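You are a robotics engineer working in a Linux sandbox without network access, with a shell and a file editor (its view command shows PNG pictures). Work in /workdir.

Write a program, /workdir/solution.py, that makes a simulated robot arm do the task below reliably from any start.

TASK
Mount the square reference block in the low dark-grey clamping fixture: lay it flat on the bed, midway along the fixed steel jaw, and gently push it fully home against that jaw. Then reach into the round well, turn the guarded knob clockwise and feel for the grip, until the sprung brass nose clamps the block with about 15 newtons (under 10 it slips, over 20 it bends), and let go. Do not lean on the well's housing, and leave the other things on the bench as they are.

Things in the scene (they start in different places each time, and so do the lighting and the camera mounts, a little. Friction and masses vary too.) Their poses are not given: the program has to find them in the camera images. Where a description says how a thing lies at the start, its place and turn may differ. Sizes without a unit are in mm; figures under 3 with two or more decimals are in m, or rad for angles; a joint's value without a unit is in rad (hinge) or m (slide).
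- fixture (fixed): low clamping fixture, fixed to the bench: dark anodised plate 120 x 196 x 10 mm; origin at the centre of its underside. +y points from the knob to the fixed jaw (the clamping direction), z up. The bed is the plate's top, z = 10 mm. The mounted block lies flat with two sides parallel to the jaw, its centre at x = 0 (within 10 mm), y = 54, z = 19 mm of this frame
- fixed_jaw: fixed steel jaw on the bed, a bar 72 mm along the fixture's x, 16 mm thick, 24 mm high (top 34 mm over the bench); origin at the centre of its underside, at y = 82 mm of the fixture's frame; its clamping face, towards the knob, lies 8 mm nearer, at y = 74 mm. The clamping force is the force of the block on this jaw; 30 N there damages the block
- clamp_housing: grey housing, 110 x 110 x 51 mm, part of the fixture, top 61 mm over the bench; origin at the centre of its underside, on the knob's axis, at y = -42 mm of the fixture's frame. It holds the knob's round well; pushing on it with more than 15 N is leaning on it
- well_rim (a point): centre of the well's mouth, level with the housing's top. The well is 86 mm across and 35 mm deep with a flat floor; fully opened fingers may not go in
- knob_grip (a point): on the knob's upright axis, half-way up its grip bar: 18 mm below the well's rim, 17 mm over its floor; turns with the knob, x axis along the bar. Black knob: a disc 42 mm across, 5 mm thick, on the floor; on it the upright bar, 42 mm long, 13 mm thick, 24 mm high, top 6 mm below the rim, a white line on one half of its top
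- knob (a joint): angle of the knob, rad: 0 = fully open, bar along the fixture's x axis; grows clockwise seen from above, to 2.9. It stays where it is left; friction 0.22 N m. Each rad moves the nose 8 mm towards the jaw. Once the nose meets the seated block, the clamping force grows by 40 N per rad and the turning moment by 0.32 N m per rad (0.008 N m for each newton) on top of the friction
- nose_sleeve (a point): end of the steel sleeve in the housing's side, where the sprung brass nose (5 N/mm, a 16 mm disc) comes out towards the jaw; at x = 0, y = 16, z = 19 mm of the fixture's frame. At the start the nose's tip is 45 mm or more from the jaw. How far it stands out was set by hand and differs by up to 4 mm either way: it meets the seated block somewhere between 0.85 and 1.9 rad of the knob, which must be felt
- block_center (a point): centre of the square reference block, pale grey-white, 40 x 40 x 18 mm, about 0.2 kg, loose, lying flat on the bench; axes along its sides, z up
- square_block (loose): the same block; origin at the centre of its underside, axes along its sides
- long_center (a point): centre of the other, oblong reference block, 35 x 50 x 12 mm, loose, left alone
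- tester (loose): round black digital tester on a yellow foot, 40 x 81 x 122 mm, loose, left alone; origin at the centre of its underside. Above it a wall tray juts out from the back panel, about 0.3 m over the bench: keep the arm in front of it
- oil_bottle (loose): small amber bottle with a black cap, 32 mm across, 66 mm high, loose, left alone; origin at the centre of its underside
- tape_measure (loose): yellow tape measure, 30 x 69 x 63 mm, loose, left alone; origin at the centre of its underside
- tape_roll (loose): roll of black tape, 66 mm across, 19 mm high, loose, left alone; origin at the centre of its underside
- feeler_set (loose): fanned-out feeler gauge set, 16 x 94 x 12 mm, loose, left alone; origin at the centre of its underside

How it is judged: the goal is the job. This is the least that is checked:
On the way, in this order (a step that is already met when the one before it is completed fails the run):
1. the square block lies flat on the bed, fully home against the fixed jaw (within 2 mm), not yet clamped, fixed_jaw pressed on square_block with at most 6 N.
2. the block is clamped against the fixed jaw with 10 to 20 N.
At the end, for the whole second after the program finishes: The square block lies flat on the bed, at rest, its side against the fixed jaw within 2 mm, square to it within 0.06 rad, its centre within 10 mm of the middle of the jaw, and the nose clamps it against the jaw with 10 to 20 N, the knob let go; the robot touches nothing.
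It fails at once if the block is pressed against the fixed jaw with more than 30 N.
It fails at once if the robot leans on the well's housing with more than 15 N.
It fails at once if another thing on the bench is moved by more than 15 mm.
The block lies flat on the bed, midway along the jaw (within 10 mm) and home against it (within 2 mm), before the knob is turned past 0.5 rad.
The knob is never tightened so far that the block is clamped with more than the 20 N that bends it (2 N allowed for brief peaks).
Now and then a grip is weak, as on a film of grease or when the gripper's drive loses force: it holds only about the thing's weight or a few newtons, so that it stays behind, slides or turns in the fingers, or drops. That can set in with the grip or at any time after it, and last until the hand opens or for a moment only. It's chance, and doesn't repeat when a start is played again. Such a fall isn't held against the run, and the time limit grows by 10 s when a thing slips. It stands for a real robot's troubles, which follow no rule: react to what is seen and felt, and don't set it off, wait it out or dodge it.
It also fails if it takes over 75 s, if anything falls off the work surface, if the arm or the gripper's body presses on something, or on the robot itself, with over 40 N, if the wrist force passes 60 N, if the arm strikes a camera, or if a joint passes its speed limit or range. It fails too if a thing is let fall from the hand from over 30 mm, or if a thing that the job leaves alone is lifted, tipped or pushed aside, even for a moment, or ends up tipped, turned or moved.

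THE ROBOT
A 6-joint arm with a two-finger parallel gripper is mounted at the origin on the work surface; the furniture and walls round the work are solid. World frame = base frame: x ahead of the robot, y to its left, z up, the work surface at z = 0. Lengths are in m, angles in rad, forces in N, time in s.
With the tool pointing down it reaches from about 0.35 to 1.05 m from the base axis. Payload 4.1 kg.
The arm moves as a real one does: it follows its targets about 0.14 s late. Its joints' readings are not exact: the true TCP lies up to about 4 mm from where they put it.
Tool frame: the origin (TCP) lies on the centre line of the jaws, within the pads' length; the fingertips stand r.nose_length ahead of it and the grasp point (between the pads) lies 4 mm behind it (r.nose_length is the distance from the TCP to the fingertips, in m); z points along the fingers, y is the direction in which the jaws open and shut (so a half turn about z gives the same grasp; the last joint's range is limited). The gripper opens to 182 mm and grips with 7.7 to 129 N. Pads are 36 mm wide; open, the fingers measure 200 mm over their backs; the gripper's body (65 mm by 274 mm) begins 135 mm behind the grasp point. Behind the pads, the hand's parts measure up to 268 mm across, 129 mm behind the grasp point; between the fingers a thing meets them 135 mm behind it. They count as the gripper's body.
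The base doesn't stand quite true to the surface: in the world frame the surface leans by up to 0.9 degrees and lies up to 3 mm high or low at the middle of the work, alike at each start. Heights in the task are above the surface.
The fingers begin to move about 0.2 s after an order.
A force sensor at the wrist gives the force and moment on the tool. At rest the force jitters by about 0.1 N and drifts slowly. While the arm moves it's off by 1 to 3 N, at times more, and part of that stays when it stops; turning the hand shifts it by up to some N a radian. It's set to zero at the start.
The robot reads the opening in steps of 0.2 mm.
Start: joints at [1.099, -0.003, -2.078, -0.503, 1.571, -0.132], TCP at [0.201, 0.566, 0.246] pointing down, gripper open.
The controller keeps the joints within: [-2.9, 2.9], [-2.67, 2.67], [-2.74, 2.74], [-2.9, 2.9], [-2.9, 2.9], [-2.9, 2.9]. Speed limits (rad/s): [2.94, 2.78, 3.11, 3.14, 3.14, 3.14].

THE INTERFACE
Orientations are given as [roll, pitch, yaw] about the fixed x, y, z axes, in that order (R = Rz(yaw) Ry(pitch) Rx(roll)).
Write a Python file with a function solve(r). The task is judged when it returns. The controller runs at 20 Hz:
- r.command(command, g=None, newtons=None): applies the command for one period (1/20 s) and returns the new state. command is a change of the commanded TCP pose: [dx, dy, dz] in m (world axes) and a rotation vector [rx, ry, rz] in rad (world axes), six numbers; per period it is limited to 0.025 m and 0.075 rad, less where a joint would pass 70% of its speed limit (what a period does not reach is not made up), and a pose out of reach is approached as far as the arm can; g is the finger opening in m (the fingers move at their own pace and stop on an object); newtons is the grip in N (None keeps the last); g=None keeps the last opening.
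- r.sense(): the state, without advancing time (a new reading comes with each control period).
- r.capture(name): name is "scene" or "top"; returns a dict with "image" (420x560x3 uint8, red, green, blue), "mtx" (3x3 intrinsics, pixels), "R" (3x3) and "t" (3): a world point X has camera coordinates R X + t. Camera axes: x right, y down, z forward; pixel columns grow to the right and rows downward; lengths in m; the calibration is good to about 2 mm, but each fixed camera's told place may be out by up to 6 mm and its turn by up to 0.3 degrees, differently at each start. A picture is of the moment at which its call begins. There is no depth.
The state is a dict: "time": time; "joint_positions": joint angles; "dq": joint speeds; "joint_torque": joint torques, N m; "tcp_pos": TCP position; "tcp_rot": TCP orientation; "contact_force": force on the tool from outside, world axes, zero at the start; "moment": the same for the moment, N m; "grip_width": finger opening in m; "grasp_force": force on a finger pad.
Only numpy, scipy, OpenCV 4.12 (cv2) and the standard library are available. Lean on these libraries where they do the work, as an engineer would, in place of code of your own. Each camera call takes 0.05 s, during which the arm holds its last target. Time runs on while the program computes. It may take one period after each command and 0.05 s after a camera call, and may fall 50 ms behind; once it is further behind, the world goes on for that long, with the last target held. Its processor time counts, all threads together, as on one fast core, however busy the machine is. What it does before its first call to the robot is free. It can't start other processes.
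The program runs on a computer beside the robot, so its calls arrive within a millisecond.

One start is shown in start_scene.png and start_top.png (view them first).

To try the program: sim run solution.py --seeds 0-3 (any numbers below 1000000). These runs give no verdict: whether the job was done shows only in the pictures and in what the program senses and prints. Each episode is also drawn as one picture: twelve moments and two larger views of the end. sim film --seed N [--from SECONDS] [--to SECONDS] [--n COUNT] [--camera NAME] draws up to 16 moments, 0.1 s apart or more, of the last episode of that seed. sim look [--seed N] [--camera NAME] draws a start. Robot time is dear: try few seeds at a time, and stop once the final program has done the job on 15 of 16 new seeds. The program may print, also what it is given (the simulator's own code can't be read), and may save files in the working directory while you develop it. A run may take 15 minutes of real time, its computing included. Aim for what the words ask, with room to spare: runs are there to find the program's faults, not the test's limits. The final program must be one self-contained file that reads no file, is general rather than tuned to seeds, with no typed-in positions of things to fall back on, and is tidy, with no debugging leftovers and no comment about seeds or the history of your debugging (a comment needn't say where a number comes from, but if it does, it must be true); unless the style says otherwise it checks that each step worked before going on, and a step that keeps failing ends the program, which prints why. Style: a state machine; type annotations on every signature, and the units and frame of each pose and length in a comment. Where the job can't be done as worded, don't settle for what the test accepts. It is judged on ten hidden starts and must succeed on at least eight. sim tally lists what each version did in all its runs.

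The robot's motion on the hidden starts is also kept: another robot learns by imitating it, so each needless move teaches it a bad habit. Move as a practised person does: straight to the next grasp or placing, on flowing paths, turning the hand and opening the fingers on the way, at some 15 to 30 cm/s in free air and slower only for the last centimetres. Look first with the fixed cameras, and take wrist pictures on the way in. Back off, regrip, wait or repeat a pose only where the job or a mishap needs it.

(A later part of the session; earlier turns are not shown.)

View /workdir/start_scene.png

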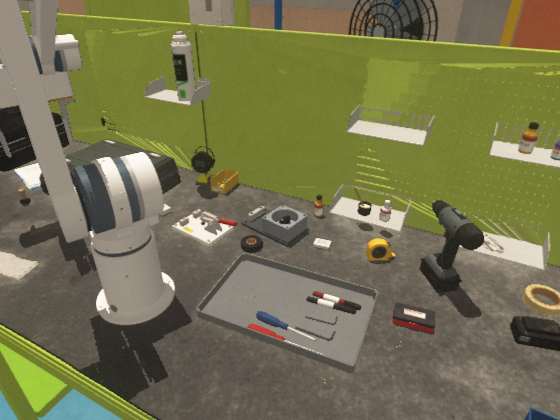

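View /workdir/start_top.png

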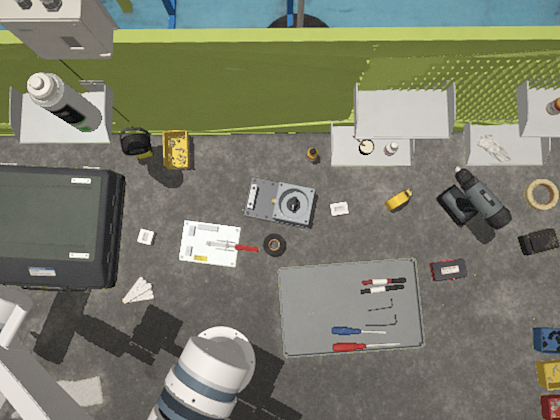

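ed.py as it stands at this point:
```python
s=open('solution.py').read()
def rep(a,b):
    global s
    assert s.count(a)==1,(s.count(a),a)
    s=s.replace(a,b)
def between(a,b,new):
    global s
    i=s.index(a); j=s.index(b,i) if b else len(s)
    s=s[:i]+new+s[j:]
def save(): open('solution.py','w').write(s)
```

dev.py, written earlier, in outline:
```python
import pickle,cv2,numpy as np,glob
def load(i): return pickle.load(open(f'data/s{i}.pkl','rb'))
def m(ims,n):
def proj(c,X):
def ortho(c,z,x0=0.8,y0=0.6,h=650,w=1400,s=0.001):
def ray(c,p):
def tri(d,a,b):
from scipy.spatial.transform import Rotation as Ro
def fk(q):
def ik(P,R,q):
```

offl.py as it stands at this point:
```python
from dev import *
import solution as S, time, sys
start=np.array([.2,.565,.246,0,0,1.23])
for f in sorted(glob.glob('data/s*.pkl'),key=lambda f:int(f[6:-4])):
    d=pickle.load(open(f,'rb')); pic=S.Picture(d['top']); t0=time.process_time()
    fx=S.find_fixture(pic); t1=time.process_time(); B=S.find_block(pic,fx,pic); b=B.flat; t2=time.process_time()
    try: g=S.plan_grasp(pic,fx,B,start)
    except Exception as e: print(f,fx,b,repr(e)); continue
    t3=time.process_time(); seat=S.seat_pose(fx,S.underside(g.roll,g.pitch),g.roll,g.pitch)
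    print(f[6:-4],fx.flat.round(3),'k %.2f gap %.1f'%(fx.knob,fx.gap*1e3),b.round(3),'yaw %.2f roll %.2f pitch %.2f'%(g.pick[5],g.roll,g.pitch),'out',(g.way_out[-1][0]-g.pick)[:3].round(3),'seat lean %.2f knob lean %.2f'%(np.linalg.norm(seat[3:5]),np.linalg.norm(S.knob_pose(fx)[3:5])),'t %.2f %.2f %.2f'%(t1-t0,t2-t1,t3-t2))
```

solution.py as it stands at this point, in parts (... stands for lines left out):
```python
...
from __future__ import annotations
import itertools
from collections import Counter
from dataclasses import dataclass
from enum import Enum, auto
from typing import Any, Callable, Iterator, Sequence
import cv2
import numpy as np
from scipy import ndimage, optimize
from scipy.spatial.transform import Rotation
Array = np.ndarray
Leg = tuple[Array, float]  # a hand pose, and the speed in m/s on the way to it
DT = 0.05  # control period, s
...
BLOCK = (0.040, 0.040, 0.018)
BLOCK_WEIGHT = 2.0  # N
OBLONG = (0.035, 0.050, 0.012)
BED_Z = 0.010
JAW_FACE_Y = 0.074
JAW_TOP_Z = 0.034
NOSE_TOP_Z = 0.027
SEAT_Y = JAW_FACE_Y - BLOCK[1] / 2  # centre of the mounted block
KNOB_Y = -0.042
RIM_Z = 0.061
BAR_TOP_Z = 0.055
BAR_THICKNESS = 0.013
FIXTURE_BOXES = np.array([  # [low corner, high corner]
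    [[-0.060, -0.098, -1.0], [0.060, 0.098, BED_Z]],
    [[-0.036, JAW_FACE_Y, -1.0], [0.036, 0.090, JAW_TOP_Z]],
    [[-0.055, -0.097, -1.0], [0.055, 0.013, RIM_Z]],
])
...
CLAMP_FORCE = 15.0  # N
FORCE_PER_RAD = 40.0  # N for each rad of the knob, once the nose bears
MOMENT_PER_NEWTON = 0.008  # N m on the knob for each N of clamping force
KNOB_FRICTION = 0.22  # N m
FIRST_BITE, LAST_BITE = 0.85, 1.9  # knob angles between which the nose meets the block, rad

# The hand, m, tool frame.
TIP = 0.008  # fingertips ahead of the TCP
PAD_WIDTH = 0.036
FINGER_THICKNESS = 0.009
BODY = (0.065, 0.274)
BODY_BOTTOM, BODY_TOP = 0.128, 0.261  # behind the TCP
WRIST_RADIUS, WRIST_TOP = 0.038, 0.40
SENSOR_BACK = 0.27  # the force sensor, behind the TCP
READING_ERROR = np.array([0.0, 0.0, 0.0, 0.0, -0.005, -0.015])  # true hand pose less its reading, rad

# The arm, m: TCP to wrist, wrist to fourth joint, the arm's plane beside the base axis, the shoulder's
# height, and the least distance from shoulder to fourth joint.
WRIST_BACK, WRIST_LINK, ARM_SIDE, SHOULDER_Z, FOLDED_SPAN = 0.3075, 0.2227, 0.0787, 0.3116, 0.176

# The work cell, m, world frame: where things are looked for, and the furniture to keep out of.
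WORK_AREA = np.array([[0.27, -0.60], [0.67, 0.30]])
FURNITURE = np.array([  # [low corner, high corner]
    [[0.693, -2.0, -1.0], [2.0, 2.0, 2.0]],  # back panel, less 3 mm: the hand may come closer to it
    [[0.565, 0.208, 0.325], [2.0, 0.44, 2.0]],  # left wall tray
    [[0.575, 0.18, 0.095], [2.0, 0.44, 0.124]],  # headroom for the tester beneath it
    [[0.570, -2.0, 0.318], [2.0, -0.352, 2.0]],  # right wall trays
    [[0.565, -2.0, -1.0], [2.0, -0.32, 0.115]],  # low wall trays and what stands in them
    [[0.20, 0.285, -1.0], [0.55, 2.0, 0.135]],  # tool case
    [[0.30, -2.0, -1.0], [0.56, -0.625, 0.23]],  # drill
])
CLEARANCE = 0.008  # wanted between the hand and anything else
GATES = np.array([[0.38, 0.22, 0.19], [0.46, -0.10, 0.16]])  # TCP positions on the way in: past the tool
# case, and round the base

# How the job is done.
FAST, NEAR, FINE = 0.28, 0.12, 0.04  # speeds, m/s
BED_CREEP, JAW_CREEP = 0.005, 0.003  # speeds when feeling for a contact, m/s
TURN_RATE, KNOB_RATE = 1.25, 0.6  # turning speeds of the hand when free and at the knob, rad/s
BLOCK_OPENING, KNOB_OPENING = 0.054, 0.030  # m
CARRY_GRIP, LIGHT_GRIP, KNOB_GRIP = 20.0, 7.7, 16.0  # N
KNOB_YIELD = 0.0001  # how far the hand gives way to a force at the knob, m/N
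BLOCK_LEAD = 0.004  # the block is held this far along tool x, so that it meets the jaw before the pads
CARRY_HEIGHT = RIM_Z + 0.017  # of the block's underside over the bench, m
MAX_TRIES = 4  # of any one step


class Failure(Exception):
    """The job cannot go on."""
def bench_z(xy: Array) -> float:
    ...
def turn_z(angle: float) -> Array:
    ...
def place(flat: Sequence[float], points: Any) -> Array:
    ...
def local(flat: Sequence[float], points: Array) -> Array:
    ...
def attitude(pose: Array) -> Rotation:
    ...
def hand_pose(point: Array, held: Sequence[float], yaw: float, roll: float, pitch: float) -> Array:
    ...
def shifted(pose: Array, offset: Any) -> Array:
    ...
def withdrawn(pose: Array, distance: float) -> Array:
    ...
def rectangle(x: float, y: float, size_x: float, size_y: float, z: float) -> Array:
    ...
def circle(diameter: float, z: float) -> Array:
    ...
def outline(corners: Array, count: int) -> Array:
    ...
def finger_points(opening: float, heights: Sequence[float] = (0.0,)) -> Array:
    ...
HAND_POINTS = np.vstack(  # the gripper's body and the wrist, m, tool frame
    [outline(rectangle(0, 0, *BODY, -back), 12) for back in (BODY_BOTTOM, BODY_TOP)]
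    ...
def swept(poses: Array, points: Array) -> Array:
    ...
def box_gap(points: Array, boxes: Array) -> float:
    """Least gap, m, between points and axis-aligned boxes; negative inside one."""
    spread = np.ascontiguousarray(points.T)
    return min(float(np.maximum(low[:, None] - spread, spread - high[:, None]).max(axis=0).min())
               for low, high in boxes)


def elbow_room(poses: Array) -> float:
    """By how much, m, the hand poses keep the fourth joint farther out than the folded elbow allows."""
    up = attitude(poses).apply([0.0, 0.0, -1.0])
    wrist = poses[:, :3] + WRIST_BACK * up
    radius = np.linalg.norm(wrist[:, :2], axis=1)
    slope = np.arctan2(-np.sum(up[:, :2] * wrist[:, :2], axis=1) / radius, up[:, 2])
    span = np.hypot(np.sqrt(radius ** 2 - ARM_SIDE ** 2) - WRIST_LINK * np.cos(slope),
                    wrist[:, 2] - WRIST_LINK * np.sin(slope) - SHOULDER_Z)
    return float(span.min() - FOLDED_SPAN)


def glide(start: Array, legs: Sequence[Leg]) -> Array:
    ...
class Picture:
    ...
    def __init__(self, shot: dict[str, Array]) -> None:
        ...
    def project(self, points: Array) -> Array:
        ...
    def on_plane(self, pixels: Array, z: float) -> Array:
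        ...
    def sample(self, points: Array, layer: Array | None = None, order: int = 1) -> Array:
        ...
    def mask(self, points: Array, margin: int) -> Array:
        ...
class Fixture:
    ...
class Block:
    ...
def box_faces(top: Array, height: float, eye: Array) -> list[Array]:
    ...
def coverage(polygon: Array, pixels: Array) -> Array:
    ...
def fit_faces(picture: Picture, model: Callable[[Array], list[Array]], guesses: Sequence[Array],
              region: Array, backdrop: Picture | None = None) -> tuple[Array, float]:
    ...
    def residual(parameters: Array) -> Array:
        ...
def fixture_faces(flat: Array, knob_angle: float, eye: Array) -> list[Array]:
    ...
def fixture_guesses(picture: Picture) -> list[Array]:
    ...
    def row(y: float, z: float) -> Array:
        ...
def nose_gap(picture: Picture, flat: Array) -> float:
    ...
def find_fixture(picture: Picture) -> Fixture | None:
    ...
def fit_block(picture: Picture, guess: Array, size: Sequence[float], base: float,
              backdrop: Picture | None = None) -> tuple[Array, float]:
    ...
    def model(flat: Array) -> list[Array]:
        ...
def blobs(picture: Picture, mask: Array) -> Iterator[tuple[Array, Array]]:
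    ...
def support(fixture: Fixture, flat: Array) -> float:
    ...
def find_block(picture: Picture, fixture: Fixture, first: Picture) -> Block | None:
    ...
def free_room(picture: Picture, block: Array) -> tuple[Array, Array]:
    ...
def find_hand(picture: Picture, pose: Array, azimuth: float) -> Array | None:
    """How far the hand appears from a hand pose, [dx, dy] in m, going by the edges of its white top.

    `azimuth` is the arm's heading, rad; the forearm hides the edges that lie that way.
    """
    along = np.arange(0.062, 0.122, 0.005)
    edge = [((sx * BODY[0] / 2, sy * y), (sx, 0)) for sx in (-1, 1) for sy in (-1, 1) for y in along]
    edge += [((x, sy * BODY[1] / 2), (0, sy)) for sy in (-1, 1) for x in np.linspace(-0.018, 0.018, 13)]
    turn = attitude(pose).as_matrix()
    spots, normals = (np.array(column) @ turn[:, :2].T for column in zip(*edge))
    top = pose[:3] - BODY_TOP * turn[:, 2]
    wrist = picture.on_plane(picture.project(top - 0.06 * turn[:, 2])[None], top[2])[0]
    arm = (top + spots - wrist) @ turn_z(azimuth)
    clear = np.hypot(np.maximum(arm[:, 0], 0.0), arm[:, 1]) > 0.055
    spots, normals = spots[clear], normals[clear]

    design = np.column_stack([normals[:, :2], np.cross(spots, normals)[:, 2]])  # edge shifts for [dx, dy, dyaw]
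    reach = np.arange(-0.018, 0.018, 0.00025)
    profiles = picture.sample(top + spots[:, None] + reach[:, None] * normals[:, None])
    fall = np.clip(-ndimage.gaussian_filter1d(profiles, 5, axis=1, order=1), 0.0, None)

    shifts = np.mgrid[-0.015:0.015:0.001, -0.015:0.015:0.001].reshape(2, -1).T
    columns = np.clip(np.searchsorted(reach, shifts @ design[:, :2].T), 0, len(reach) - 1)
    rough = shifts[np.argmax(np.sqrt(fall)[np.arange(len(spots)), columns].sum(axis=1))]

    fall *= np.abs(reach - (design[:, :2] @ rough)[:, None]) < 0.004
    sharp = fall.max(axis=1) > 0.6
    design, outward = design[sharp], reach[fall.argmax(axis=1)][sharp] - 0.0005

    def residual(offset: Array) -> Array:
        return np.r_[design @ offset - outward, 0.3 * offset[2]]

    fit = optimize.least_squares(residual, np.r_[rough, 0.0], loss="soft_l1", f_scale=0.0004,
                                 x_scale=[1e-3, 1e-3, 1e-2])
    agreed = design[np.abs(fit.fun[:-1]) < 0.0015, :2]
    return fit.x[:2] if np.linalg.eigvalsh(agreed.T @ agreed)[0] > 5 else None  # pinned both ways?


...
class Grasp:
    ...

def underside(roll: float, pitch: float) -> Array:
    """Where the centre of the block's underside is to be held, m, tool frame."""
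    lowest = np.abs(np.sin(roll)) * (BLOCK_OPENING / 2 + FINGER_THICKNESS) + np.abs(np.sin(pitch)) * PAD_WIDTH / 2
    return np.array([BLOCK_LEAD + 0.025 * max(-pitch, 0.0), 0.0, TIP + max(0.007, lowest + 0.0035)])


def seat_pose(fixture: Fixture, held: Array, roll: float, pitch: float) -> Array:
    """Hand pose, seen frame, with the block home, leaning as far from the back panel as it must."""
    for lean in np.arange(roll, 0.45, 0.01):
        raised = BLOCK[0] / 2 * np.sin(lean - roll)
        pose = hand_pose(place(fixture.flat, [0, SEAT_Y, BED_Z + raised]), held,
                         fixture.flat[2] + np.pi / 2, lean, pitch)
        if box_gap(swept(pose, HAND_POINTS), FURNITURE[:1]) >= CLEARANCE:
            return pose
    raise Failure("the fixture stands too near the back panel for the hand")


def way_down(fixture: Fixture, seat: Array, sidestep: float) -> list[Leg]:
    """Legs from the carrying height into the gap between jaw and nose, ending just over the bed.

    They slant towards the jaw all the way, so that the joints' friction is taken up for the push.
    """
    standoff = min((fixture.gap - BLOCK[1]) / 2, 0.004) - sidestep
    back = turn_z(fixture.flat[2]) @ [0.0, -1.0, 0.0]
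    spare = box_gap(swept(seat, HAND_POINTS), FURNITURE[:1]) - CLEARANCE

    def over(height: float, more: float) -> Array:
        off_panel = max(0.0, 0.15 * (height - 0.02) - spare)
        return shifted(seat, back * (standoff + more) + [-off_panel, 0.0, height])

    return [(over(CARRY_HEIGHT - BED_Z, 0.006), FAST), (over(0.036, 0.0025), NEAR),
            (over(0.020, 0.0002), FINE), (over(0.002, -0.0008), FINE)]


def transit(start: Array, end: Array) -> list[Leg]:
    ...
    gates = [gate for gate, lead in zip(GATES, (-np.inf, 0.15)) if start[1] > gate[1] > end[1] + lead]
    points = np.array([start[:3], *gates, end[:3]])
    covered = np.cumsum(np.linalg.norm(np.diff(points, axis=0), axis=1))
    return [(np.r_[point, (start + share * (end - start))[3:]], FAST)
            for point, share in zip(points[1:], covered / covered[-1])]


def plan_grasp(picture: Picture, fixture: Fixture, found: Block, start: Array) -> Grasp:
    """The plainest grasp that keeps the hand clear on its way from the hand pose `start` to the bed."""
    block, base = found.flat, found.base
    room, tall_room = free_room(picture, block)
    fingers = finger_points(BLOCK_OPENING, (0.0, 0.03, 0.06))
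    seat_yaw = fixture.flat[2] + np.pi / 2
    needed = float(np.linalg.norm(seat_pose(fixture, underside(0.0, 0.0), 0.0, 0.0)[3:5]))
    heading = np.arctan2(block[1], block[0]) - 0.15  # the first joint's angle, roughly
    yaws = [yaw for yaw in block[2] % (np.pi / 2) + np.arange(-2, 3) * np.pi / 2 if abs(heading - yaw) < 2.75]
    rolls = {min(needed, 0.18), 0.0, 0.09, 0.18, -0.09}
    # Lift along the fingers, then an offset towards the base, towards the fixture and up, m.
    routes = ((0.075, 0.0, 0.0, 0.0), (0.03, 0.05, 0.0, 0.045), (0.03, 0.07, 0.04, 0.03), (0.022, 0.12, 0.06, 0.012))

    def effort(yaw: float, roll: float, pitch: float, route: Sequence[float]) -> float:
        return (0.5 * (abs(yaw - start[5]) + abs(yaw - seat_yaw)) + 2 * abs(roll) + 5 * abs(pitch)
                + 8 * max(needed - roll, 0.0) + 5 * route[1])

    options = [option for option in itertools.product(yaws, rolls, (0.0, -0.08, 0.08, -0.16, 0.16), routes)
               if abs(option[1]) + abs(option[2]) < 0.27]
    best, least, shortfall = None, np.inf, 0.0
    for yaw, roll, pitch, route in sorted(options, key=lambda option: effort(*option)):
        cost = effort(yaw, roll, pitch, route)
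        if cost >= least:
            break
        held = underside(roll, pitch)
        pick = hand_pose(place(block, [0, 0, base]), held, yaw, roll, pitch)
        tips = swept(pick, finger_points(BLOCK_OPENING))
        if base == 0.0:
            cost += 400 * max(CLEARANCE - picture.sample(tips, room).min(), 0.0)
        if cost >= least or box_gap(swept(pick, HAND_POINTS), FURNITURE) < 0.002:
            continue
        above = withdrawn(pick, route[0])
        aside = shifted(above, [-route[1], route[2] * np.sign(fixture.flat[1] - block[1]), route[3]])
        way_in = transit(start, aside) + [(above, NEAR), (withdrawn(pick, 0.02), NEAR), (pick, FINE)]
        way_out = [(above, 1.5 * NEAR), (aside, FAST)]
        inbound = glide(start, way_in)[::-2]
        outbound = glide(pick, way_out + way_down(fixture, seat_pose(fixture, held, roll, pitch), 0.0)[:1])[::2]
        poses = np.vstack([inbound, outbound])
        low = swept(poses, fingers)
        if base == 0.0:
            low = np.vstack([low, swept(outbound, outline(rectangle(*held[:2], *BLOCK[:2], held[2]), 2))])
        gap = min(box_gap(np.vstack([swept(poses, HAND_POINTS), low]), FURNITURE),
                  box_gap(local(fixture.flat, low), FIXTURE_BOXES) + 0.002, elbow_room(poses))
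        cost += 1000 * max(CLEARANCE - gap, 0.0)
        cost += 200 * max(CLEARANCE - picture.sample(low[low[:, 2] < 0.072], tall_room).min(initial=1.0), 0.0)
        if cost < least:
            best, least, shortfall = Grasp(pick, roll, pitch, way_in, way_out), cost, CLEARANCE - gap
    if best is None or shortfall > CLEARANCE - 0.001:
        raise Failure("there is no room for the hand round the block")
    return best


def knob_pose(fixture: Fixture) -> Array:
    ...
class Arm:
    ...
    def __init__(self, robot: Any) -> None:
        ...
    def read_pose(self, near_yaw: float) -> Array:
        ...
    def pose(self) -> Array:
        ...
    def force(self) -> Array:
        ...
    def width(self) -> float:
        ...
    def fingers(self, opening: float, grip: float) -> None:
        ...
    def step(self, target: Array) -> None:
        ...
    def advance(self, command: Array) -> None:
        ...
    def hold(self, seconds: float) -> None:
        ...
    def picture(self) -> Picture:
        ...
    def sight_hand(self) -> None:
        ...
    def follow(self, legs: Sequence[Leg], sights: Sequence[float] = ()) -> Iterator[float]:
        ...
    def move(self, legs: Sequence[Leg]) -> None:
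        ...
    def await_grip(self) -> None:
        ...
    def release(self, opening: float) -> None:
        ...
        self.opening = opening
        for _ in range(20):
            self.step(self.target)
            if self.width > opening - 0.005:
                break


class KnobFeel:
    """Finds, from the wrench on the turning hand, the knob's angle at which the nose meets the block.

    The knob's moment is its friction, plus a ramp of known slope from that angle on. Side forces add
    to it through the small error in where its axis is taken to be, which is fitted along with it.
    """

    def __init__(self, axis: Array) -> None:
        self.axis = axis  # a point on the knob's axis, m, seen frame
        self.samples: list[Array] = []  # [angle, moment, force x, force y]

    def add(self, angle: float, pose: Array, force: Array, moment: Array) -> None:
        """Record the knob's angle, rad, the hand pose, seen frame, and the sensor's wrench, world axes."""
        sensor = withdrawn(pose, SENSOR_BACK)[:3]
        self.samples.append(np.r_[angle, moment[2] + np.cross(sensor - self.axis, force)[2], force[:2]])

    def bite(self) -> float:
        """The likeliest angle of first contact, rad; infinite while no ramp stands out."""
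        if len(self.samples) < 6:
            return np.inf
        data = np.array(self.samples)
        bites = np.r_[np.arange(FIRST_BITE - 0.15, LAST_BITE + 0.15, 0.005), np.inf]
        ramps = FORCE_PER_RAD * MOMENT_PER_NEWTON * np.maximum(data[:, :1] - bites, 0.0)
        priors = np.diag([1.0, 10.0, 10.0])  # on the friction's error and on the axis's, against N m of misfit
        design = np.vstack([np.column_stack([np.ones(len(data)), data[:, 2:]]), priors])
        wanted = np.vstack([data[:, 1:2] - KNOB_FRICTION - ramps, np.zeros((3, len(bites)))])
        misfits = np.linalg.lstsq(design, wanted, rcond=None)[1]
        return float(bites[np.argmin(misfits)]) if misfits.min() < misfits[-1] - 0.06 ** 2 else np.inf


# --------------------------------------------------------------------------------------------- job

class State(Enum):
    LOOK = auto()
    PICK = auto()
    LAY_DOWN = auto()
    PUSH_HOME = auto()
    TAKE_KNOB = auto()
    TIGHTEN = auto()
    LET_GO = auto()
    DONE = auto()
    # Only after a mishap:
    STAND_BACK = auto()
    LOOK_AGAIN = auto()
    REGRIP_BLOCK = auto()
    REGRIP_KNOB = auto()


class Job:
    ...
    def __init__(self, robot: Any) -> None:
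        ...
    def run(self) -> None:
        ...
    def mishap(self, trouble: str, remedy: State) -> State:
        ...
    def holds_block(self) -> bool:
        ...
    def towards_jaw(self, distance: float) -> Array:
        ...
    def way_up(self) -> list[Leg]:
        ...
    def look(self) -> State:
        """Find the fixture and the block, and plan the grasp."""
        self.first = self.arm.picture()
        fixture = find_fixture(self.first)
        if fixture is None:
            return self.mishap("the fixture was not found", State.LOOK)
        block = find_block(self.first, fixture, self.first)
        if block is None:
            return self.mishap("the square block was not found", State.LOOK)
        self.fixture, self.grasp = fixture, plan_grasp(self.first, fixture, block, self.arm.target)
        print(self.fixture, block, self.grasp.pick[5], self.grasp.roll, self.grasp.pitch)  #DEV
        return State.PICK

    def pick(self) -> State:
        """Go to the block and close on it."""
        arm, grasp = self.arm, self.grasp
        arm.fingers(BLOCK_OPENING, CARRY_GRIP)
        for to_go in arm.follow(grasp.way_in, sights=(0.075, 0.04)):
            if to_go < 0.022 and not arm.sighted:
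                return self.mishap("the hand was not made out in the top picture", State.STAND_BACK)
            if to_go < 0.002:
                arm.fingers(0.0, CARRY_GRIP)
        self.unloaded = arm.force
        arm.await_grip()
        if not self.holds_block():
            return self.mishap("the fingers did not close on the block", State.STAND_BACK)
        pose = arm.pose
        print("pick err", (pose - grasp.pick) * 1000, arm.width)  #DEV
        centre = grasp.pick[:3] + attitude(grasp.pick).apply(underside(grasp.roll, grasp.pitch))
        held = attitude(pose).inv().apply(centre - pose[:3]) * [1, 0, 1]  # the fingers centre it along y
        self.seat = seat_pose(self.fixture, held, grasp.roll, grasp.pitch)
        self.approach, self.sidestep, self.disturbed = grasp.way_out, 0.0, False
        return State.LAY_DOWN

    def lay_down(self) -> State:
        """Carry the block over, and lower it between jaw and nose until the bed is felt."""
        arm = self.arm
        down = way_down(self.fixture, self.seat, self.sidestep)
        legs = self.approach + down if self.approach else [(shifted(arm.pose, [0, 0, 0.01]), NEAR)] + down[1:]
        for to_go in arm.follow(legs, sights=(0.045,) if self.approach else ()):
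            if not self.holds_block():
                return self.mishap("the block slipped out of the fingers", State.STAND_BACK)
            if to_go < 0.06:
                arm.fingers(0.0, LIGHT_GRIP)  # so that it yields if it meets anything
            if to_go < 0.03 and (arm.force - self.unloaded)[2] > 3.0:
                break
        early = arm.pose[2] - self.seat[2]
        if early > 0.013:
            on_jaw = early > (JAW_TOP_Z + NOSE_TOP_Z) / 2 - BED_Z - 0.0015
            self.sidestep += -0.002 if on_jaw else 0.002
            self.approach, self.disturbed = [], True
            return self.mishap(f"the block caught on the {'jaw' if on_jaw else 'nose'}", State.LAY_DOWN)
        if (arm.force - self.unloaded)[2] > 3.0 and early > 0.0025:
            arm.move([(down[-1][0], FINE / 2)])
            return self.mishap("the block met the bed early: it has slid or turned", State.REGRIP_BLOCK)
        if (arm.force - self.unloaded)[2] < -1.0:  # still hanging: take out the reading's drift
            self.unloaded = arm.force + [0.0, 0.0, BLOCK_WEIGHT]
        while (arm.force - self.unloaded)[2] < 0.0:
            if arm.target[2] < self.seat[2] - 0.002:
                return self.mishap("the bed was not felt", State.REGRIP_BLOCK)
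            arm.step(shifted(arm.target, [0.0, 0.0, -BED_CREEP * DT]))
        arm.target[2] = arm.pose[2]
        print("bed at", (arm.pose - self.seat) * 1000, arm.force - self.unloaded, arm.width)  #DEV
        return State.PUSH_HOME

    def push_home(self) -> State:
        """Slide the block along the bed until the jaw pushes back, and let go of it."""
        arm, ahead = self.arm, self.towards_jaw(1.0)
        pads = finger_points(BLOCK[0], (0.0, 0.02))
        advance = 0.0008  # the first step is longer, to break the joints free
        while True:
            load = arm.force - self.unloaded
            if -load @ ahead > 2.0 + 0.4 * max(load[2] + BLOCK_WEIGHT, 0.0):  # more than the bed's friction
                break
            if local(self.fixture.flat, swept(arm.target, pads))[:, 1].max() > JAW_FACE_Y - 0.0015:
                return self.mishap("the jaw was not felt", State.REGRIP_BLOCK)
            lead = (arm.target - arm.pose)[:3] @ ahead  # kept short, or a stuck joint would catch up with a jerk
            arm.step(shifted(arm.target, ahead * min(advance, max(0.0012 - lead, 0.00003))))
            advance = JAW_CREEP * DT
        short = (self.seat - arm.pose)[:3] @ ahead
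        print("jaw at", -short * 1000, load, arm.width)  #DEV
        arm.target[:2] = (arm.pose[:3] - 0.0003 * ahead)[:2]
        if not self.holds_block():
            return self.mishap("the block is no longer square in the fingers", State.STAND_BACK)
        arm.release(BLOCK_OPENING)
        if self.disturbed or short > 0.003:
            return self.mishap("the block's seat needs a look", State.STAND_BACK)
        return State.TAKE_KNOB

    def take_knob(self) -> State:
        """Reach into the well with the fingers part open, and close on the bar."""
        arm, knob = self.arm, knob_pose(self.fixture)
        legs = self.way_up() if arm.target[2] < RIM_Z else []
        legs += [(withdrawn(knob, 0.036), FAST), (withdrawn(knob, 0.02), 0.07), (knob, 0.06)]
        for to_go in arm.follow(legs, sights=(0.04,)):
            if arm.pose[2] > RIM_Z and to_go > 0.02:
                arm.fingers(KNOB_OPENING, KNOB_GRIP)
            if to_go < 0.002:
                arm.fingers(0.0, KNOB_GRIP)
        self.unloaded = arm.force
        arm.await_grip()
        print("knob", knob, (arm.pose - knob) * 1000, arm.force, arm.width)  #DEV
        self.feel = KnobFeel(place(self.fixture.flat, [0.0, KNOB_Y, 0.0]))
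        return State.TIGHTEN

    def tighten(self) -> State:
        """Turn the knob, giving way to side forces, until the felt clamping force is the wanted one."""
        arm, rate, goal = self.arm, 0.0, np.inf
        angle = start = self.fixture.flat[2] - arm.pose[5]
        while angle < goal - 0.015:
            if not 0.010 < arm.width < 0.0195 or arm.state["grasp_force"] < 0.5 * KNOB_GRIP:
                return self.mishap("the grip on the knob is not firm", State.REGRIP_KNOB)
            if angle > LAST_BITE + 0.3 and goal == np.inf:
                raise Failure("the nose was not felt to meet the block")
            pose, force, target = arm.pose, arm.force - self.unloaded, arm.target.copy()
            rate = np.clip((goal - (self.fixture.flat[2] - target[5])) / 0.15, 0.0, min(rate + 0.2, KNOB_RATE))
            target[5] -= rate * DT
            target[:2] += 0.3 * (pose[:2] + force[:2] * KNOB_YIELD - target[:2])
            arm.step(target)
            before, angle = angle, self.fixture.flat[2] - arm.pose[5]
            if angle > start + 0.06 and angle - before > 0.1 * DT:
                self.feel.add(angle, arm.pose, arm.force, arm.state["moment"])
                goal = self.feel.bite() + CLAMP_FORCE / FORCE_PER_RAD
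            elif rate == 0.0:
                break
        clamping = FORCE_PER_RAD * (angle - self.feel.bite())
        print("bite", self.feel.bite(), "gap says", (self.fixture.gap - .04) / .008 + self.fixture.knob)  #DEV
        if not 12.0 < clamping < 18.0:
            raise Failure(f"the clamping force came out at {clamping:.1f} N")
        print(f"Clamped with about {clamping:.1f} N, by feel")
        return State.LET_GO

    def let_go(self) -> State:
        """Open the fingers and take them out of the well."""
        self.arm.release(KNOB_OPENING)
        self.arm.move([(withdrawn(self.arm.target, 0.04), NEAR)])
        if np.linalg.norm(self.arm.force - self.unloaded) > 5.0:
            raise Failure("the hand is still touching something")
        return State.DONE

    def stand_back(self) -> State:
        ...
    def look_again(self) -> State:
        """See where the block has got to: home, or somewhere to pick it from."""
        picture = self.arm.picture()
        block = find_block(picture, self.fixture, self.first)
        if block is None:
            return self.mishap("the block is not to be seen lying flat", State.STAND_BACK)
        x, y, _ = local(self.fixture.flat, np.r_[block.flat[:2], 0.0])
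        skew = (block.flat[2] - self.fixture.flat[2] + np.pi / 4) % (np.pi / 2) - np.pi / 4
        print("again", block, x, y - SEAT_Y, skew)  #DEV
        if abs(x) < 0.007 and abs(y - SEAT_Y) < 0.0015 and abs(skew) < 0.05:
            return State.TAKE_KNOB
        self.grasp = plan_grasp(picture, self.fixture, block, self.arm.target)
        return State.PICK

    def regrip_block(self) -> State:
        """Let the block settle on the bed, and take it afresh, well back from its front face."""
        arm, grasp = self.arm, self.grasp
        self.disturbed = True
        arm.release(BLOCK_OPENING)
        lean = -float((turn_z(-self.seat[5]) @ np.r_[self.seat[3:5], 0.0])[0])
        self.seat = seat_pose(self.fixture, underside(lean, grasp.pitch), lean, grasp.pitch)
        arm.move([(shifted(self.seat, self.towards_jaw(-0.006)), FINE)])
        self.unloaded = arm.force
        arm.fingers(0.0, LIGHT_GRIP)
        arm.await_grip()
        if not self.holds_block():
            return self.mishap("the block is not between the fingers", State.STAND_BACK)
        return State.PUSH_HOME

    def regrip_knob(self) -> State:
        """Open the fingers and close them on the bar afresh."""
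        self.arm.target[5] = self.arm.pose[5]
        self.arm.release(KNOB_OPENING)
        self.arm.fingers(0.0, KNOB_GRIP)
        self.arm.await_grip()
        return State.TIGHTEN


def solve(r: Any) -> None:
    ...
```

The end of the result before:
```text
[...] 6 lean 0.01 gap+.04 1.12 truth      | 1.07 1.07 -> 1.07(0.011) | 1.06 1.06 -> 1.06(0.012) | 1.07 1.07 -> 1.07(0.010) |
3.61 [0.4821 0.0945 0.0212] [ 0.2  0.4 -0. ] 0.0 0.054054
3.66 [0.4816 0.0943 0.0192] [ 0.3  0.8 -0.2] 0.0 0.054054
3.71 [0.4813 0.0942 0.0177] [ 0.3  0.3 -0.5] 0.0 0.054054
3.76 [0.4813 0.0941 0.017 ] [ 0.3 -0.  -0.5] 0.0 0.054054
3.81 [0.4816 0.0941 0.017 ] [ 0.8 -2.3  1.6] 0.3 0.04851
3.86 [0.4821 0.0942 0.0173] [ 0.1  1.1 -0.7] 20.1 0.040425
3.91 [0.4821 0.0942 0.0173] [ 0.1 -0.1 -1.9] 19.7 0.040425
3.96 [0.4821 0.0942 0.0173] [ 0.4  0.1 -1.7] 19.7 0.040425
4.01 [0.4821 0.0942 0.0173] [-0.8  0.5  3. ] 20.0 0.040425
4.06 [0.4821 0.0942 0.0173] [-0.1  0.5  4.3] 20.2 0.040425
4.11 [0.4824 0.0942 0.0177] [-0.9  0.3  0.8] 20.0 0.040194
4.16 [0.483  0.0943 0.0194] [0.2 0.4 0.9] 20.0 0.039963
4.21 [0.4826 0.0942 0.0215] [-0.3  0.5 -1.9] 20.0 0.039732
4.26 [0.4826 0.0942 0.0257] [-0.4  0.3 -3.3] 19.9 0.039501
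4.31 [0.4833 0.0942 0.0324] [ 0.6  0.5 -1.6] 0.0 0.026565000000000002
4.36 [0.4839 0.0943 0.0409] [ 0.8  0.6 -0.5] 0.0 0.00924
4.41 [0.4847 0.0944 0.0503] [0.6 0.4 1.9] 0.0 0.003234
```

```bash
cd /workdir; export OMP_NUM_THREADS=1 OPENBLAS_NUM_THREADS=1; python3 - <<'E'
from ed import *
between("class KnobFeel:","# -----",'''class KnobFeel:
    """Finds, from the wrench on the turning hand, the knob's angle at which the nose meets the block.

    The knob's moment is its friction, plus a ramp of known slope from that angle on. It is read about
    two axes, which differ when the hand leans: about the knob's it is exact but carries the force
    reading's noise and drift, about the hand's it is quiet but includes the rubbing of the pads.
    """

    def __init__(self, axis: Array) -> None:
        self.axis = axis  # a point on the knob's axis, m, seen frame
        self.lean = 0.0  # of the hand, rad
        self.samples: list[Array] = []  # [angle, moment about the knob, about the hand, force x, force y]

    def add(self, angle: float, pose: Array, force: Array, moment: Array) -> None:
        """Record the knob's angle, rad, the hand pose, seen frame, and the sensor's wrench, world axes."""
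        lever = withdrawn(pose, SENSOR_BACK)[:3] - self.axis
        self.lean = float(np.linalg.norm(pose[3:5]))
        self.samples.append(np.r_[angle, moment[2] + np.cross(lever, force)[2],
                                  attitude(pose).apply([0.0, 0.0, -1.0]) @ moment, force[:2]])

    def bite(self) -> float:
        """The likeliest angle of first contact, rad; infinite while no ramp stands out.

        A generalised least-squares fit: besides noise, each reading may have an offset, a slow drift
        and a share of the side force, whose lever is known to about a mm.
        """
        if len(self.samples) < 6:
            return np.inf
        data = np.array(self.samples)
        angles, side = data[:, :1], data[:, 3:]
        bites = np.r_[np.arange(FIRST_BITE - 0.1, LAST_BITE + 0.08, 0.005), np.inf]
        expected = KNOB_FRICTION + FORCE_PER_RAD * MOMENT_PER_NEWTON * np.maximum(angles - bites, 0.0)
        drift = np.hypot(0.005, 0.08 * self.lean) ** 2 * np.exp(-0.5 * ((angles - angles.T) / 0.4) ** 2)
        shared = 0.05 ** 2 + drift + 0.0012 ** 2 * side @ side.T
        misfits = np.zeros(len(bites))
        for moments, noise in ((data[:, 1:2], np.hypot(0.009, 0.075 * self.lean)), (data[:, 2:3], 0.01)):
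            errors = moments - expected
            misfits += np.sum(errors * np.linalg.solve(shared + noise ** 2 * np.eye(len(data)), errors), axis=0)
        return float(bites[np.argmin(misfits)]) if misfits.min() < misfits[-1] - 12.0 else np.inf


''')
rep("BODY_BOTTOM, BODY_TOP = 0.128, 0.261  # behind the TCP","BODY_BOTTOM, BODY_RIM, BODY_TOP = 0.128, 0.256, 0.261  # behind the TCP; from above the rim is its outline")
rep("top = pose[:3] - BODY_TOP * turn[:, 2]","top = pose[:3] - BODY_RIM * turn[:, 2]")
rep("0.0, -0.005, -0.015]","0.0, -0.004, -0.015]")
rep('''def elbow_room(''','''def furniture_gap(poses: Array, offset: Array, boxes: Array = FURNITURE) -> float:
    """Least gap, m, between furniture and the hand's body at seen-frame poses; `offset` is seen minus world."""
    return box_gap(swept(poses, HAND_POINTS) - offset[:3], boxes)


def elbow_room(''')
rep("def seat_pose(fixture: Fixture, held: Array, roll: float, pitch: float)","def seat_pose(fixture: Fixture, held: Array, roll: float, pitch: float, offset: Array)")
rep("if box_gap(swept(pose, HAND_POINTS), FURNITURE[:1]) >= CLEARANCE:","if furniture_gap(pose, offset, PANEL) >= CLEARANCE:")
rep("seat: Array, sidestep: float)","seat: Array, sidestep: float, offset: Array)")
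rep("box_gap(swept(seat, HAND_POINTS), FURNITURE[:1]) - CLEARANCE","furniture_gap(seat, offset, PANEL) - CLEARANCE")
rep("(over(0.002, -0.0008), FINE)","(over(0.0015, -0.0008), FINE)")
rep("CLEARANCE = 0.008","PANEL = FURNITURE[:1]\nCLEARANCE = 0.008")
between("def plan_grasp(","# -----",'''def exposure(picture: Picture, tall_room: Array, fixture: Fixture, block: Block, grasp: Grasp,
             start: Array, offset: Array) -> tuple[float, float]:
    """A cost for the near misses on a grasp's way from `start` to the bed, and the least gap, m."""
    held = underside(grasp.roll, grasp.pitch)
    over_bed = way_down(fixture, seat_pose(fixture, held, grasp.roll, grasp.pitch, offset), 0.0, offset)[:1]
    outbound = glide(grasp.pick, grasp.way_out + over_bed)[::2]
    poses = np.vstack([glide(start, grasp.way_in)[::-2], outbound])
    low = swept(poses, finger_points(BLOCK_OPENING, (0.0, 0.03, 0.06)))
    if block.base == 0.0:
        low = np.vstack([low, swept(outbound, outline(rectangle(*held[:2], *BLOCK[:2], held[2]), 2))])
    trays = min(furniture_gap(poses, offset, FURNITURE[1:]), box_gap(low, FURNITURE),
                furniture_gap(grasp.pick, offset, PANEL))
    gap = min(trays, furniture_gap(poses, offset, PANEL), elbow_room(poses),
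              box_gap(local(fixture.flat, low), FIXTURE_BOXES) + 0.002)
    tall = picture.sample(low[low[:, 2] < 0.072], tall_room).min(initial=1.0)
    cost = (1000 * max(CLEARANCE - gap, 0.0) + 150 * max(2 * CLEARANCE - trays, 0.0)  # more, as the camera may be off
            + 200 * max(CLEARANCE - tall, 0.0))
    return cost, gap


def plan_grasp(picture: Picture, fixture: Fixture, block: Block, start: Array, offset: Array) -> Grasp:
    """The plainest grasp that keeps the hand clear on its way from the hand pose `start` to the bed.

    Where the hand will have to lean at the bed it leans at the block already, so that the block stays level.
    """
    room, tall_room = free_room(picture, block.flat)
    x, y, block_yaw = block.flat
    seat_yaw = fixture.flat[2] + np.pi / 2
    needed = float(np.linalg.norm(seat_pose(fixture, underside(0.0, 0.0), 0.0, 0.0, offset)[3:5]))
    heading = np.arctan2(y, x) - 0.15  # the first joint's angle, roughly; the last one's is this less the yaw
    yaws = [yaw for yaw in block_yaw % (np.pi / 2) + np.arange(-2, 3) * np.pi / 2 if abs(heading - yaw) < 2.75]
    rolls = {min(needed, MAX_ROLL), 0.0, 0.08, -0.08, MAX_ROLL}
    # A lift along the fingers, then an offset towards the base, towards the fixture and up, m.
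    routes = ((0.078, 0.0, 0.0, 0.0), (0.03, 0.05, 0.0, 0.048), (0.03, 0.07, 0.04, 0.03), (0.022, 0.12, 0.06, 0.012))

    def effort(yaw: float, roll: float, pitch: float, route: Sequence[float]) -> float:
        return (0.5 * (abs(yaw - start[5]) + abs(yaw - seat_yaw)) + 3 * abs(roll) + 5 * abs(pitch)
                + 60 * abs(roll * pitch) + 8 * max(needed - roll, 0.0) + 5 * route[1])

    options = [option for option in itertools.product(yaws, rolls, (0.0, -0.08, 0.08, -0.16, 0.16), routes)
               if abs(option[1]) + abs(option[2]) < 0.25]
    best, least = None, np.inf
    for yaw, roll, pitch, route in sorted(options, key=lambda option: effort(*option)):
        cost = effort(yaw, roll, pitch, route)
        if cost >= least:
            break
        pick = hand_pose(place(block.flat, [0, 0, block.base]), underside(roll, pitch), yaw, roll, pitch)
        if block.base == 0.0:
            cost += 400 * max(CLEARANCE - picture.sample(swept(pick, finger_points(BLOCK_OPENING)), room).min(), 0.0)
        if cost + 150 * max(2 * CLEARANCE - furniture_gap(pick, offset), 0.0) >= least:
            continue
        above = withdrawn(pick, route[0])
        aside = shifted(above, [-route[1], route[2] * np.sign(fixture.flat[1] - y), route[3]])
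        way_in = transit(start, aside) + [(above, NEAR), (withdrawn(pick, 0.02), NEAR), (pick, FINE)]
        grasp = Grasp(pick, roll, pitch, way_in, [(above, 1.5 * NEAR), (aside, FAST)])
        risk, gap = exposure(picture, tall_room, fixture, block, grasp, start, offset)
        if gap > 0.001 and cost + risk < least:
            best, least = grasp, cost + risk
    if best is None:
        raise Failure("there is no room for the hand round the block")
    return best


def knob_pose(fixture: Fixture, offset: Array) -> Array:
    """Hand pose, seen frame, at the knob's bar, leaning towards the base if it must to turn past the furniture."""
    engaged = 0.013  # how far the fingers reach down the bar, m
    middle = place(fixture.flat, [0, KNOB_Y, BAR_TOP_Z - engaged / 2])
    yaws = fixture.flat[2] - np.arange(fixture.knob, LAST_BITE + 0.5, 0.1)
    for lean in np.arange(0.0, 0.37, 0.01):
        pose = hand_pose(middle, [0, 0, TIP - engaged / 2], np.pi / 2, lean, 0.0)
        sweep = [np.r_[level[:5], yaw] for level in (pose, withdrawn(pose, OUT_OF_WELL)) for yaw in yaws]
        if furniture_gap(np.array(sweep), offset) >= CLEARANCE:
            return sweep[0]
    raise Failure("the knob stands too near the furniture for the hand to turn")


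''')
rep("BLOCK_LEAD =","MAX_ROLL = 0.15  # of the hand against the block, rad: with more the higher finger barely reaches it\nOUT_OF_WELL = 0.034  # how far the hand is drawn back from the knob to be over the rim, m\nBLOCK_LEAD =")
rep("lowest + 0.0035","lowest + 0.003")
rep("BLOCK_OPENING, KNOB_OPENING = 0.054","BLOCK_OPENING, KNOB_OPENING = 0.053")
rep("plan_grasp(self.first, fixture, block, self.arm.target)","plan_grasp(self.first, fixture, block, self.arm.target, self.arm.offset)")
rep("plan_grasp(picture, self.fixture, block, self.arm.target)","plan_grasp(picture, self.fixture, block, self.arm.target, self.arm.offset)")
rep("seat_pose(self.fixture, held, grasp.roll, grasp.pitch)","seat_pose(self.fixture, held, grasp.roll, grasp.pitch, arm.offset)")
rep("underside(lean, grasp.pitch), lean, grasp.pitch)","underside(lean, grasp.pitch), lean, grasp.pitch, arm.offset)")
rep("way_down(self.fixture, self.seat, self.sidestep)","way_down(self.fixture, self.seat, self.sidestep, arm.offset)")
rep("arm, knob = self.arm, knob_pose(self.fixture)","arm, knob = self.arm, knob_pose(self.fixture, self.arm.offset)")
rep("(withdrawn(knob, 0.036), FAST)","(withdrawn(knob, OUT_OF_WELL), FAST)")
rep("withdrawn(self.arm.target, 0.04), NEAR","withdrawn(self.arm.target, OUT_OF_WELL), NEAR")
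rep("if to_go < 0.06:","if to_go < 0.04:")
rep('''        while (arm.force - self.unloaded)[2] < 0.0:''','''        while (arm.force - self.unloaded)[2] < -0.4 * BLOCK_WEIGHT:''')
rep("BED_CREEP, JAW_CREEP = 0.005, 0.003  # speeds when feeling for a contact, m/s","CREEP = 0.003  # speed when feeling for a contact, m/s")
rep("-BED_CREEP * DT","-CREEP * DT"); rep("= JAW_CREEP * DT","= CREEP * DT")
rep('''                arm.fingers(KNOB_OPENING, KNOB_GRIP)
            if to_go < 0.002:
                arm.fingers(0.0, KNOB_GRIP)''','''                arm.fingers(KNOB_OPENING, LIGHT_GRIP)
            if to_go < 0.002:
                arm.fingers(0.0, LIGHT_GRIP)''')
rep('''        self.arm.release(KNOB_OPENING)
        self.arm.fingers(0.0, KNOB_GRIP)''','''        self.arm.release(KNOB_OPENING)
        self.arm.fingers(0.0, LIGHT_GRIP)''')
rep('''        while angle < goal - 0.015:
            if not 0.010 < arm.width < 0.0195 or arm.state["grasp_force"] < 0.5 * KNOB_GRIP:''','''        top_rate = KNOB_RATE * (1.0 - np.linalg.norm(arm.target[3:5]))  # a leaning hand feels less clearly
        arm.fingers(0.0, KNOB_GRIP)
        while angle < goal - 0.015:
            if not 0.010 < arm.width < 0.0195 or arm.state["grasp_force"] < 0.7 * LIGHT_GRIP:''')
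rep("min(rate + 0.2, KNOB_RATE)","min(rate + 0.15, top_rate)")
rep("LAST_BITE + 0.3 and","LAST_BITE + 0.35 and")
save()
E
sed -i 's/fx,B,start)/fx,B,start,np.zeros(6))/; s/g.roll,g.pitch)$/g.roll,g.pitch,np.zeros(6))/; s/S.knob_pose(fx)/S.knob_pose(fx,np.zeros(6))/' offl.py; python3 offl.py
cat > mc.py <<'E'
from dev import *
import solution as S
rng=np.random.default_rng(0); O=np.zeros(6); worst=[]
for i in range(400):
    fx=S.Fixture(np.array([rng.uniform(.47,.595),rng.uniform(-.22,-.02),rng.uniform(-.35,.35)]),rng.uniform(0,.25),.05)
    try:
        r=min(np.linalg.norm(S.seat_pose(fx,S.underside(0,0),0,0,O)[3:5]),.15); p=rng.choice([0,0,.16,-.16])*(r<.09)
        seat=S.seat_pose(fx,S.underside(r,p),r,p,O); knob=S.knob_pose(fx,O)
    except S.Failure as e: print(fx,e); continue
    class R:
        def sense(s): return dict(tcp_pos=seat[:3],tcp_rot=S.attitude(seat).as_euler('xyz'))
    j=S.Job(R()); j.fixture=fx; j.arm.target=seat
    path=S.glide(seat,j.way_up()+[(S.withdrawn(knob,S.OUT_OF_WELL),S.FAST),(S.withdrawn(knob,.02),.07),(knob,.06)])
    dn=S.way_down(fx,seat,0,O); dp=S.glide(dn[0][0],dn[1:])
    f=S.finger_points(.053,(0,.02,.04,.06)); k=np.where(np.linalg.norm(path[:,:2]-knob[:2],axis=1)>.025)[0]
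    worst.append([S.furniture_gap(path,O),S.furniture_gap(dp,O),S.box_gap(S.local(fx.flat,S.swept(path[k],f)),S.FIXTURE_BOXES[2:]),S.box_gap(S.local(fx.flat,S.swept(path[k],f)),S.FIXTURE_BOXES[:2]),S.box_gap(S.local(fx.flat,S.swept(dp,S.finger_points(.04,(0,.02,.04,.06)))),S.FIXTURE_BOXES[2:]),S.elbow_room(np.vstack([path,dp])),np.linalg.norm(knob[3:5]),p,*fx.flat])
W=np.array(worst)
for c in range(6): print(c,np.percentile(W[:,c],[0,2,10,50])*1000,W[W[:,c].argmin(),6:])
E
python3 mc.py
```

```text
0 [ 0.511 -0.121 -0.294] k 0.04 gap 48.7 [ 0.486 -0.296  1.186] yaw 1.19 roll 0.00 pitch -0.16 out [0.005 0.012 0.077] seat lean 0.16 knob lean 0.00 t 0.33 0.13 0.35
1 [ 0.546 -0.121  0.267] k 0.16 gap 51.7 [ 0.391 -0.374  1.271] yaw 1.27 roll 0.08 pitch 0.00 out [-0.006  0.002  0.078] seat lean 0.08 knob lean 0.10 t 0.42 0.21 0.11
2 [ 0.543 -0.091 -0.243] k 0.15 gap 50.3 [ 0.444 -0.245  2.925] yaw 1.35 roll 0.08 pitch 0.00 out [-0.006  0.001  0.078] seat lean 0.08 knob lean 0.00 t 0.38 0.22 0.11
3 [ 0.569 -0.05   0.057] k 0.17 gap 48.1 [ 0.521 -0.492  2.407] yaw 0.84 roll 0.08 pitch 0.08 out [-0.122  0.06   0.034] seat lean 0.16 knob lean 0.20 t 0.37 0.15 1.67
4 [ 0.545 -0.088 -0.255] k 0.15 gap 45.8 [ 0.503 -0.239  0.853] yaw 0.85 roll 0.15 pitch 0.00 out [-0.009  0.008  0.077] seat lean 0.15 knob lean 0.00 t 0.37 0.13 0.19
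5 [ 0.544 -0.125 -0.13 ] k 0.18 gap 46.0 [0.517 0.035 2.354] yaw 0.78 roll 0.05 pitch 0.00 out [-0.003  0.003  0.078] seat lean 0.05 knob lean 0.00 t 0.43 0.23 0.16
6 [ 0.533 -0.09  -0.073] k 0.20 gap 47.1 [0.503 0.226 1.732] yaw 1.73 roll 0.00 pitch 0.00 out [-0.12  -0.06   0.034] seat lean 0.00 knob lean 0.00 t 0.43 0.15 0.20
7 [ 0.553 -0.102 -0.161] k 0.10 gap 50.4 [ 0.378 -0.325  0.6  ] yaw 0.60 roll 0.12 pitch 0.00 out [-0.005  0.008  0.077] seat lean 0.12 knob lean 0.02 t 0.36 0.17 0.10
8 [ 0.563 -0.1    0.176] k 0.08 gap 48.1 [0.474 0.182 2.754] yaw 1.18 roll 0.07 pitch 0.00 out [-0.005  0.002  0.078] seat lean 0.07 knob lean 0.19 t 0.30 0.13 0.10
9 [ 0.505 -0.143  0.164] k 0.21 gap 46.1 [0.47  0.204 0.418] yaw 0.42 roll -0.08 pitch 0.00 out [ 0.003 -0.006  0.078] seat lean 0.08 knob lean 0.00 t 0.42 0.18 0.41
10 [ 0.526 -0.175 -0.212] k 0.13 gap 47.3 [ 0.396 -0.207  0.656] yaw 0.66 roll 0.00 pitch 0.00 out [0.    0.    0.078] seat lean 0.00 knob lean 0.04 t 0.31 0.14 0.10
11 [ 0.484 -0.069 -0.277] k 0.05 gap 52.9 [0.392 0.189 1.105] yaw 2.68 roll 0.08 pitch 0.00 out [-0.003 -0.006  0.078] seat lean 0.08 knob lean 0.00 t 0.41 0.14 0.16
12 [ 0.577 -0.033 -0.195] k 0.06 gap 51.0 [ 0.502 -0.217  0.826] yaw 0.83 roll 0.15 pitch 0.00 out [-0.009  0.008  0.077] seat lean 0.28 knob lean 0.18 t 0.35 0.14 0.11
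13 [ 0.502 -0.033 -0.144] k 0.10 gap 47.6 [ 0.533 -0.204  1.452] yaw 1.45 roll 0.00 pitch 0.00 out [0.    0.    0.078] seat lean 0.00 knob lean 0.00 t 0.36 0.17 0.10
14 [ 0.477 -0.207  0.225] k 0.10 gap 50.5 [0.529 0.056 2.566] yaw 1.00 roll 0.00 pitch 0.00 out [0.    0.    0.078] seat lean 0.00 knob lean 0.09 t 0.34 0.17 0.12
15 [ 0.576 -0.109 -0.268] k 0.18 gap 52.9 [0.55  0.218 0.596] yaw 0.60 roll -0.08 pitch 0.16 out [-0.122 -0.063  0.034] seat lean 0.30 knob lean 0.15 t 0.35 0.20 1.85
Fixture(flat=array([ 0.5897, -0.1902,  0.3308]), knob=0.22248388893013016, gap=0.05) the knob stands too near the furniture for the hand to turn
Fixture(flat=array([ 0.5737, -0.218 , -0.0945]), knob=0.01965750929140997, gap=0.05) the knob stands too near the furniture for the hand to turn
Fixture(flat=array([ 0.5781, -0.2081, -0.0835]), knob=0.10744351529464416, gap=0.05) the knob stands too near the furniture for the hand to turn
Fixture(flat=array([ 0.5936, -0.1834,  0.3241]), knob=0.20022925915215226, gap=0.05) the knob stands too near the furniture for the hand to turn
Fixture(flat=array([ 0.5917, -0.1193,  0.1774]), knob=0.22845941691829072, gap=0.05) the knob stands too near the furniture for the hand to turn
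Fixture(flat=array([ 0.5872, -0.201 , -0.3466]), knob=0.08073020091599459, gap=0.05) the knob stands too near the furniture for the hand to turn
Fixture(flat=array([ 0.5938, -0.1671,  0.2315]), knob=0.04327840925511636, gap=0.05) the knob stands too near the furniture for the hand to turn
Fixture(flat=array([ 0.5898, -0.0767,  0.3364]), knob=0.14363916227225992, gap=0.05) the knob stands too near the furniture for the hand to turn
Fixture(flat=array([ 0.5929, -0.0526,  0.1948]), knob=0.22212247172787505, gap=0.05) the knob stands too near the furniture for the hand to turn
Fixture(flat=array([ 0.5928, -0.1343,  0.236 ]), knob=0.003635407840254845, gap=0.05) the knob stands too near the furniture for the hand to turn
Fixture(flat=array([ 0.5923, -0.1361,  0.3414]), knob=0.10385964582328372, gap=0.05) the knob stands too near the furniture for the hand to turn
Fixture(flat=array([ 0.5876, -0.1099,  0.2951]), knob=0.08413974058638513, gap=0.05) the knob stands too near the furniture for the hand to turn
Fixture(flat=array([ 0.5771, -0.2044, -0.0817]), knob=0.04121592938162166, gap=0.05) the knob stands too near the furniture for the hand to turn
Fixture(flat=array([ 0.5833, -0.2173,  0.0726]), knob=0.02433067304704603, gap=0.05) the knob stands too near the furniture for the hand to turn
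Fixture(flat=array([ 0.59  , -0.2132, -0.2567]), knob=0.2081902587873489, gap=0.05) the knob stands too near the furniture for the hand to turn
Fixture(flat=array([ 0.5759, -0.2196,  0.273 ]), knob=0.08368263961707359, gap=0.05) the knob stands too near the furniture for the hand to turn
Fixture(flat=array([ 0.5929, -0.205 , -0.3322]), knob=0.053825729501514014, gap=0.05) the knob stands too near the furniture for the hand to turn
Fixture(flat=array([ 0.5911, -0.0454,  0.2619]), knob=0.11929306537287415, gap=0.05) the knob stands too near the furniture for the hand to turn
Fixture(flat=array([ 0.5948, -0.2042,  0.1451]), knob=0.22578996472064128, gap=0.05) the knob stands too near the furniture for the hand to turn
Fixture(flat=array([ 0.591 , -0.2072,  0.1819]), knob=0.05716512301166046, gap=0.05) the knob stands too near the furniture for the hand to turn
Fixture(flat=array([ 0.5777, -0.2176, -0.2141]), knob=0.2437863177616716, gap=0.05) the knob stands too near the furniture for the hand to turn
Fixture(flat=array([ 0.5946, -0.1352,  0.1249]), knob=0.07131580351262362, gap=0.05) the knob stands too near the furniture for the hand to turn
Fixture(flat=array([ 0.5716, -0.203 ,  0.2549]), knob=0.19783141642660707, gap=0.05) the knob stands too near the furniture for the hand to turn
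Fixture(flat=array([ 0.5843, -0.1965, -0.1941]), knob=0.22712381914979043, gap=0.05) the knob stands too near the furniture for the hand to turn
Fixture(flat=array([ 0.586 , -0.1442,  0.3409]), knob=0.16388992917292744, gap=0.05) the knob stands too near the furniture for the hand to turn
0 [-13.0798   0.6396   8.3066  15.6196] [ 0.      0.16    0.495  -0.2131  0.3409]
1 [ 7.0174  7.5966  8.4859 20.1647] [ 0.26    0.      0.5676 -0.1303  0.3287]
2 [ 5.3426  5.8617  6.5155 13.9889] [ 0.36    0.      0.5859 -0.1255  0.2768]
3 [-1.2877 -0.0446  1.6031  4.9725] [ 0.24    0.      0.5927 -0.1057 -0.3455]
4 [7.6071 7.8548 7.8583 9.3978] [ 0.12    0.16    0.5598 -0.1403 -0.0007]
5 [ 47.7783  65.7418  77.4559 109.1471] [ 0.     -0.16    0.4802 -0.045   0.3092]
```

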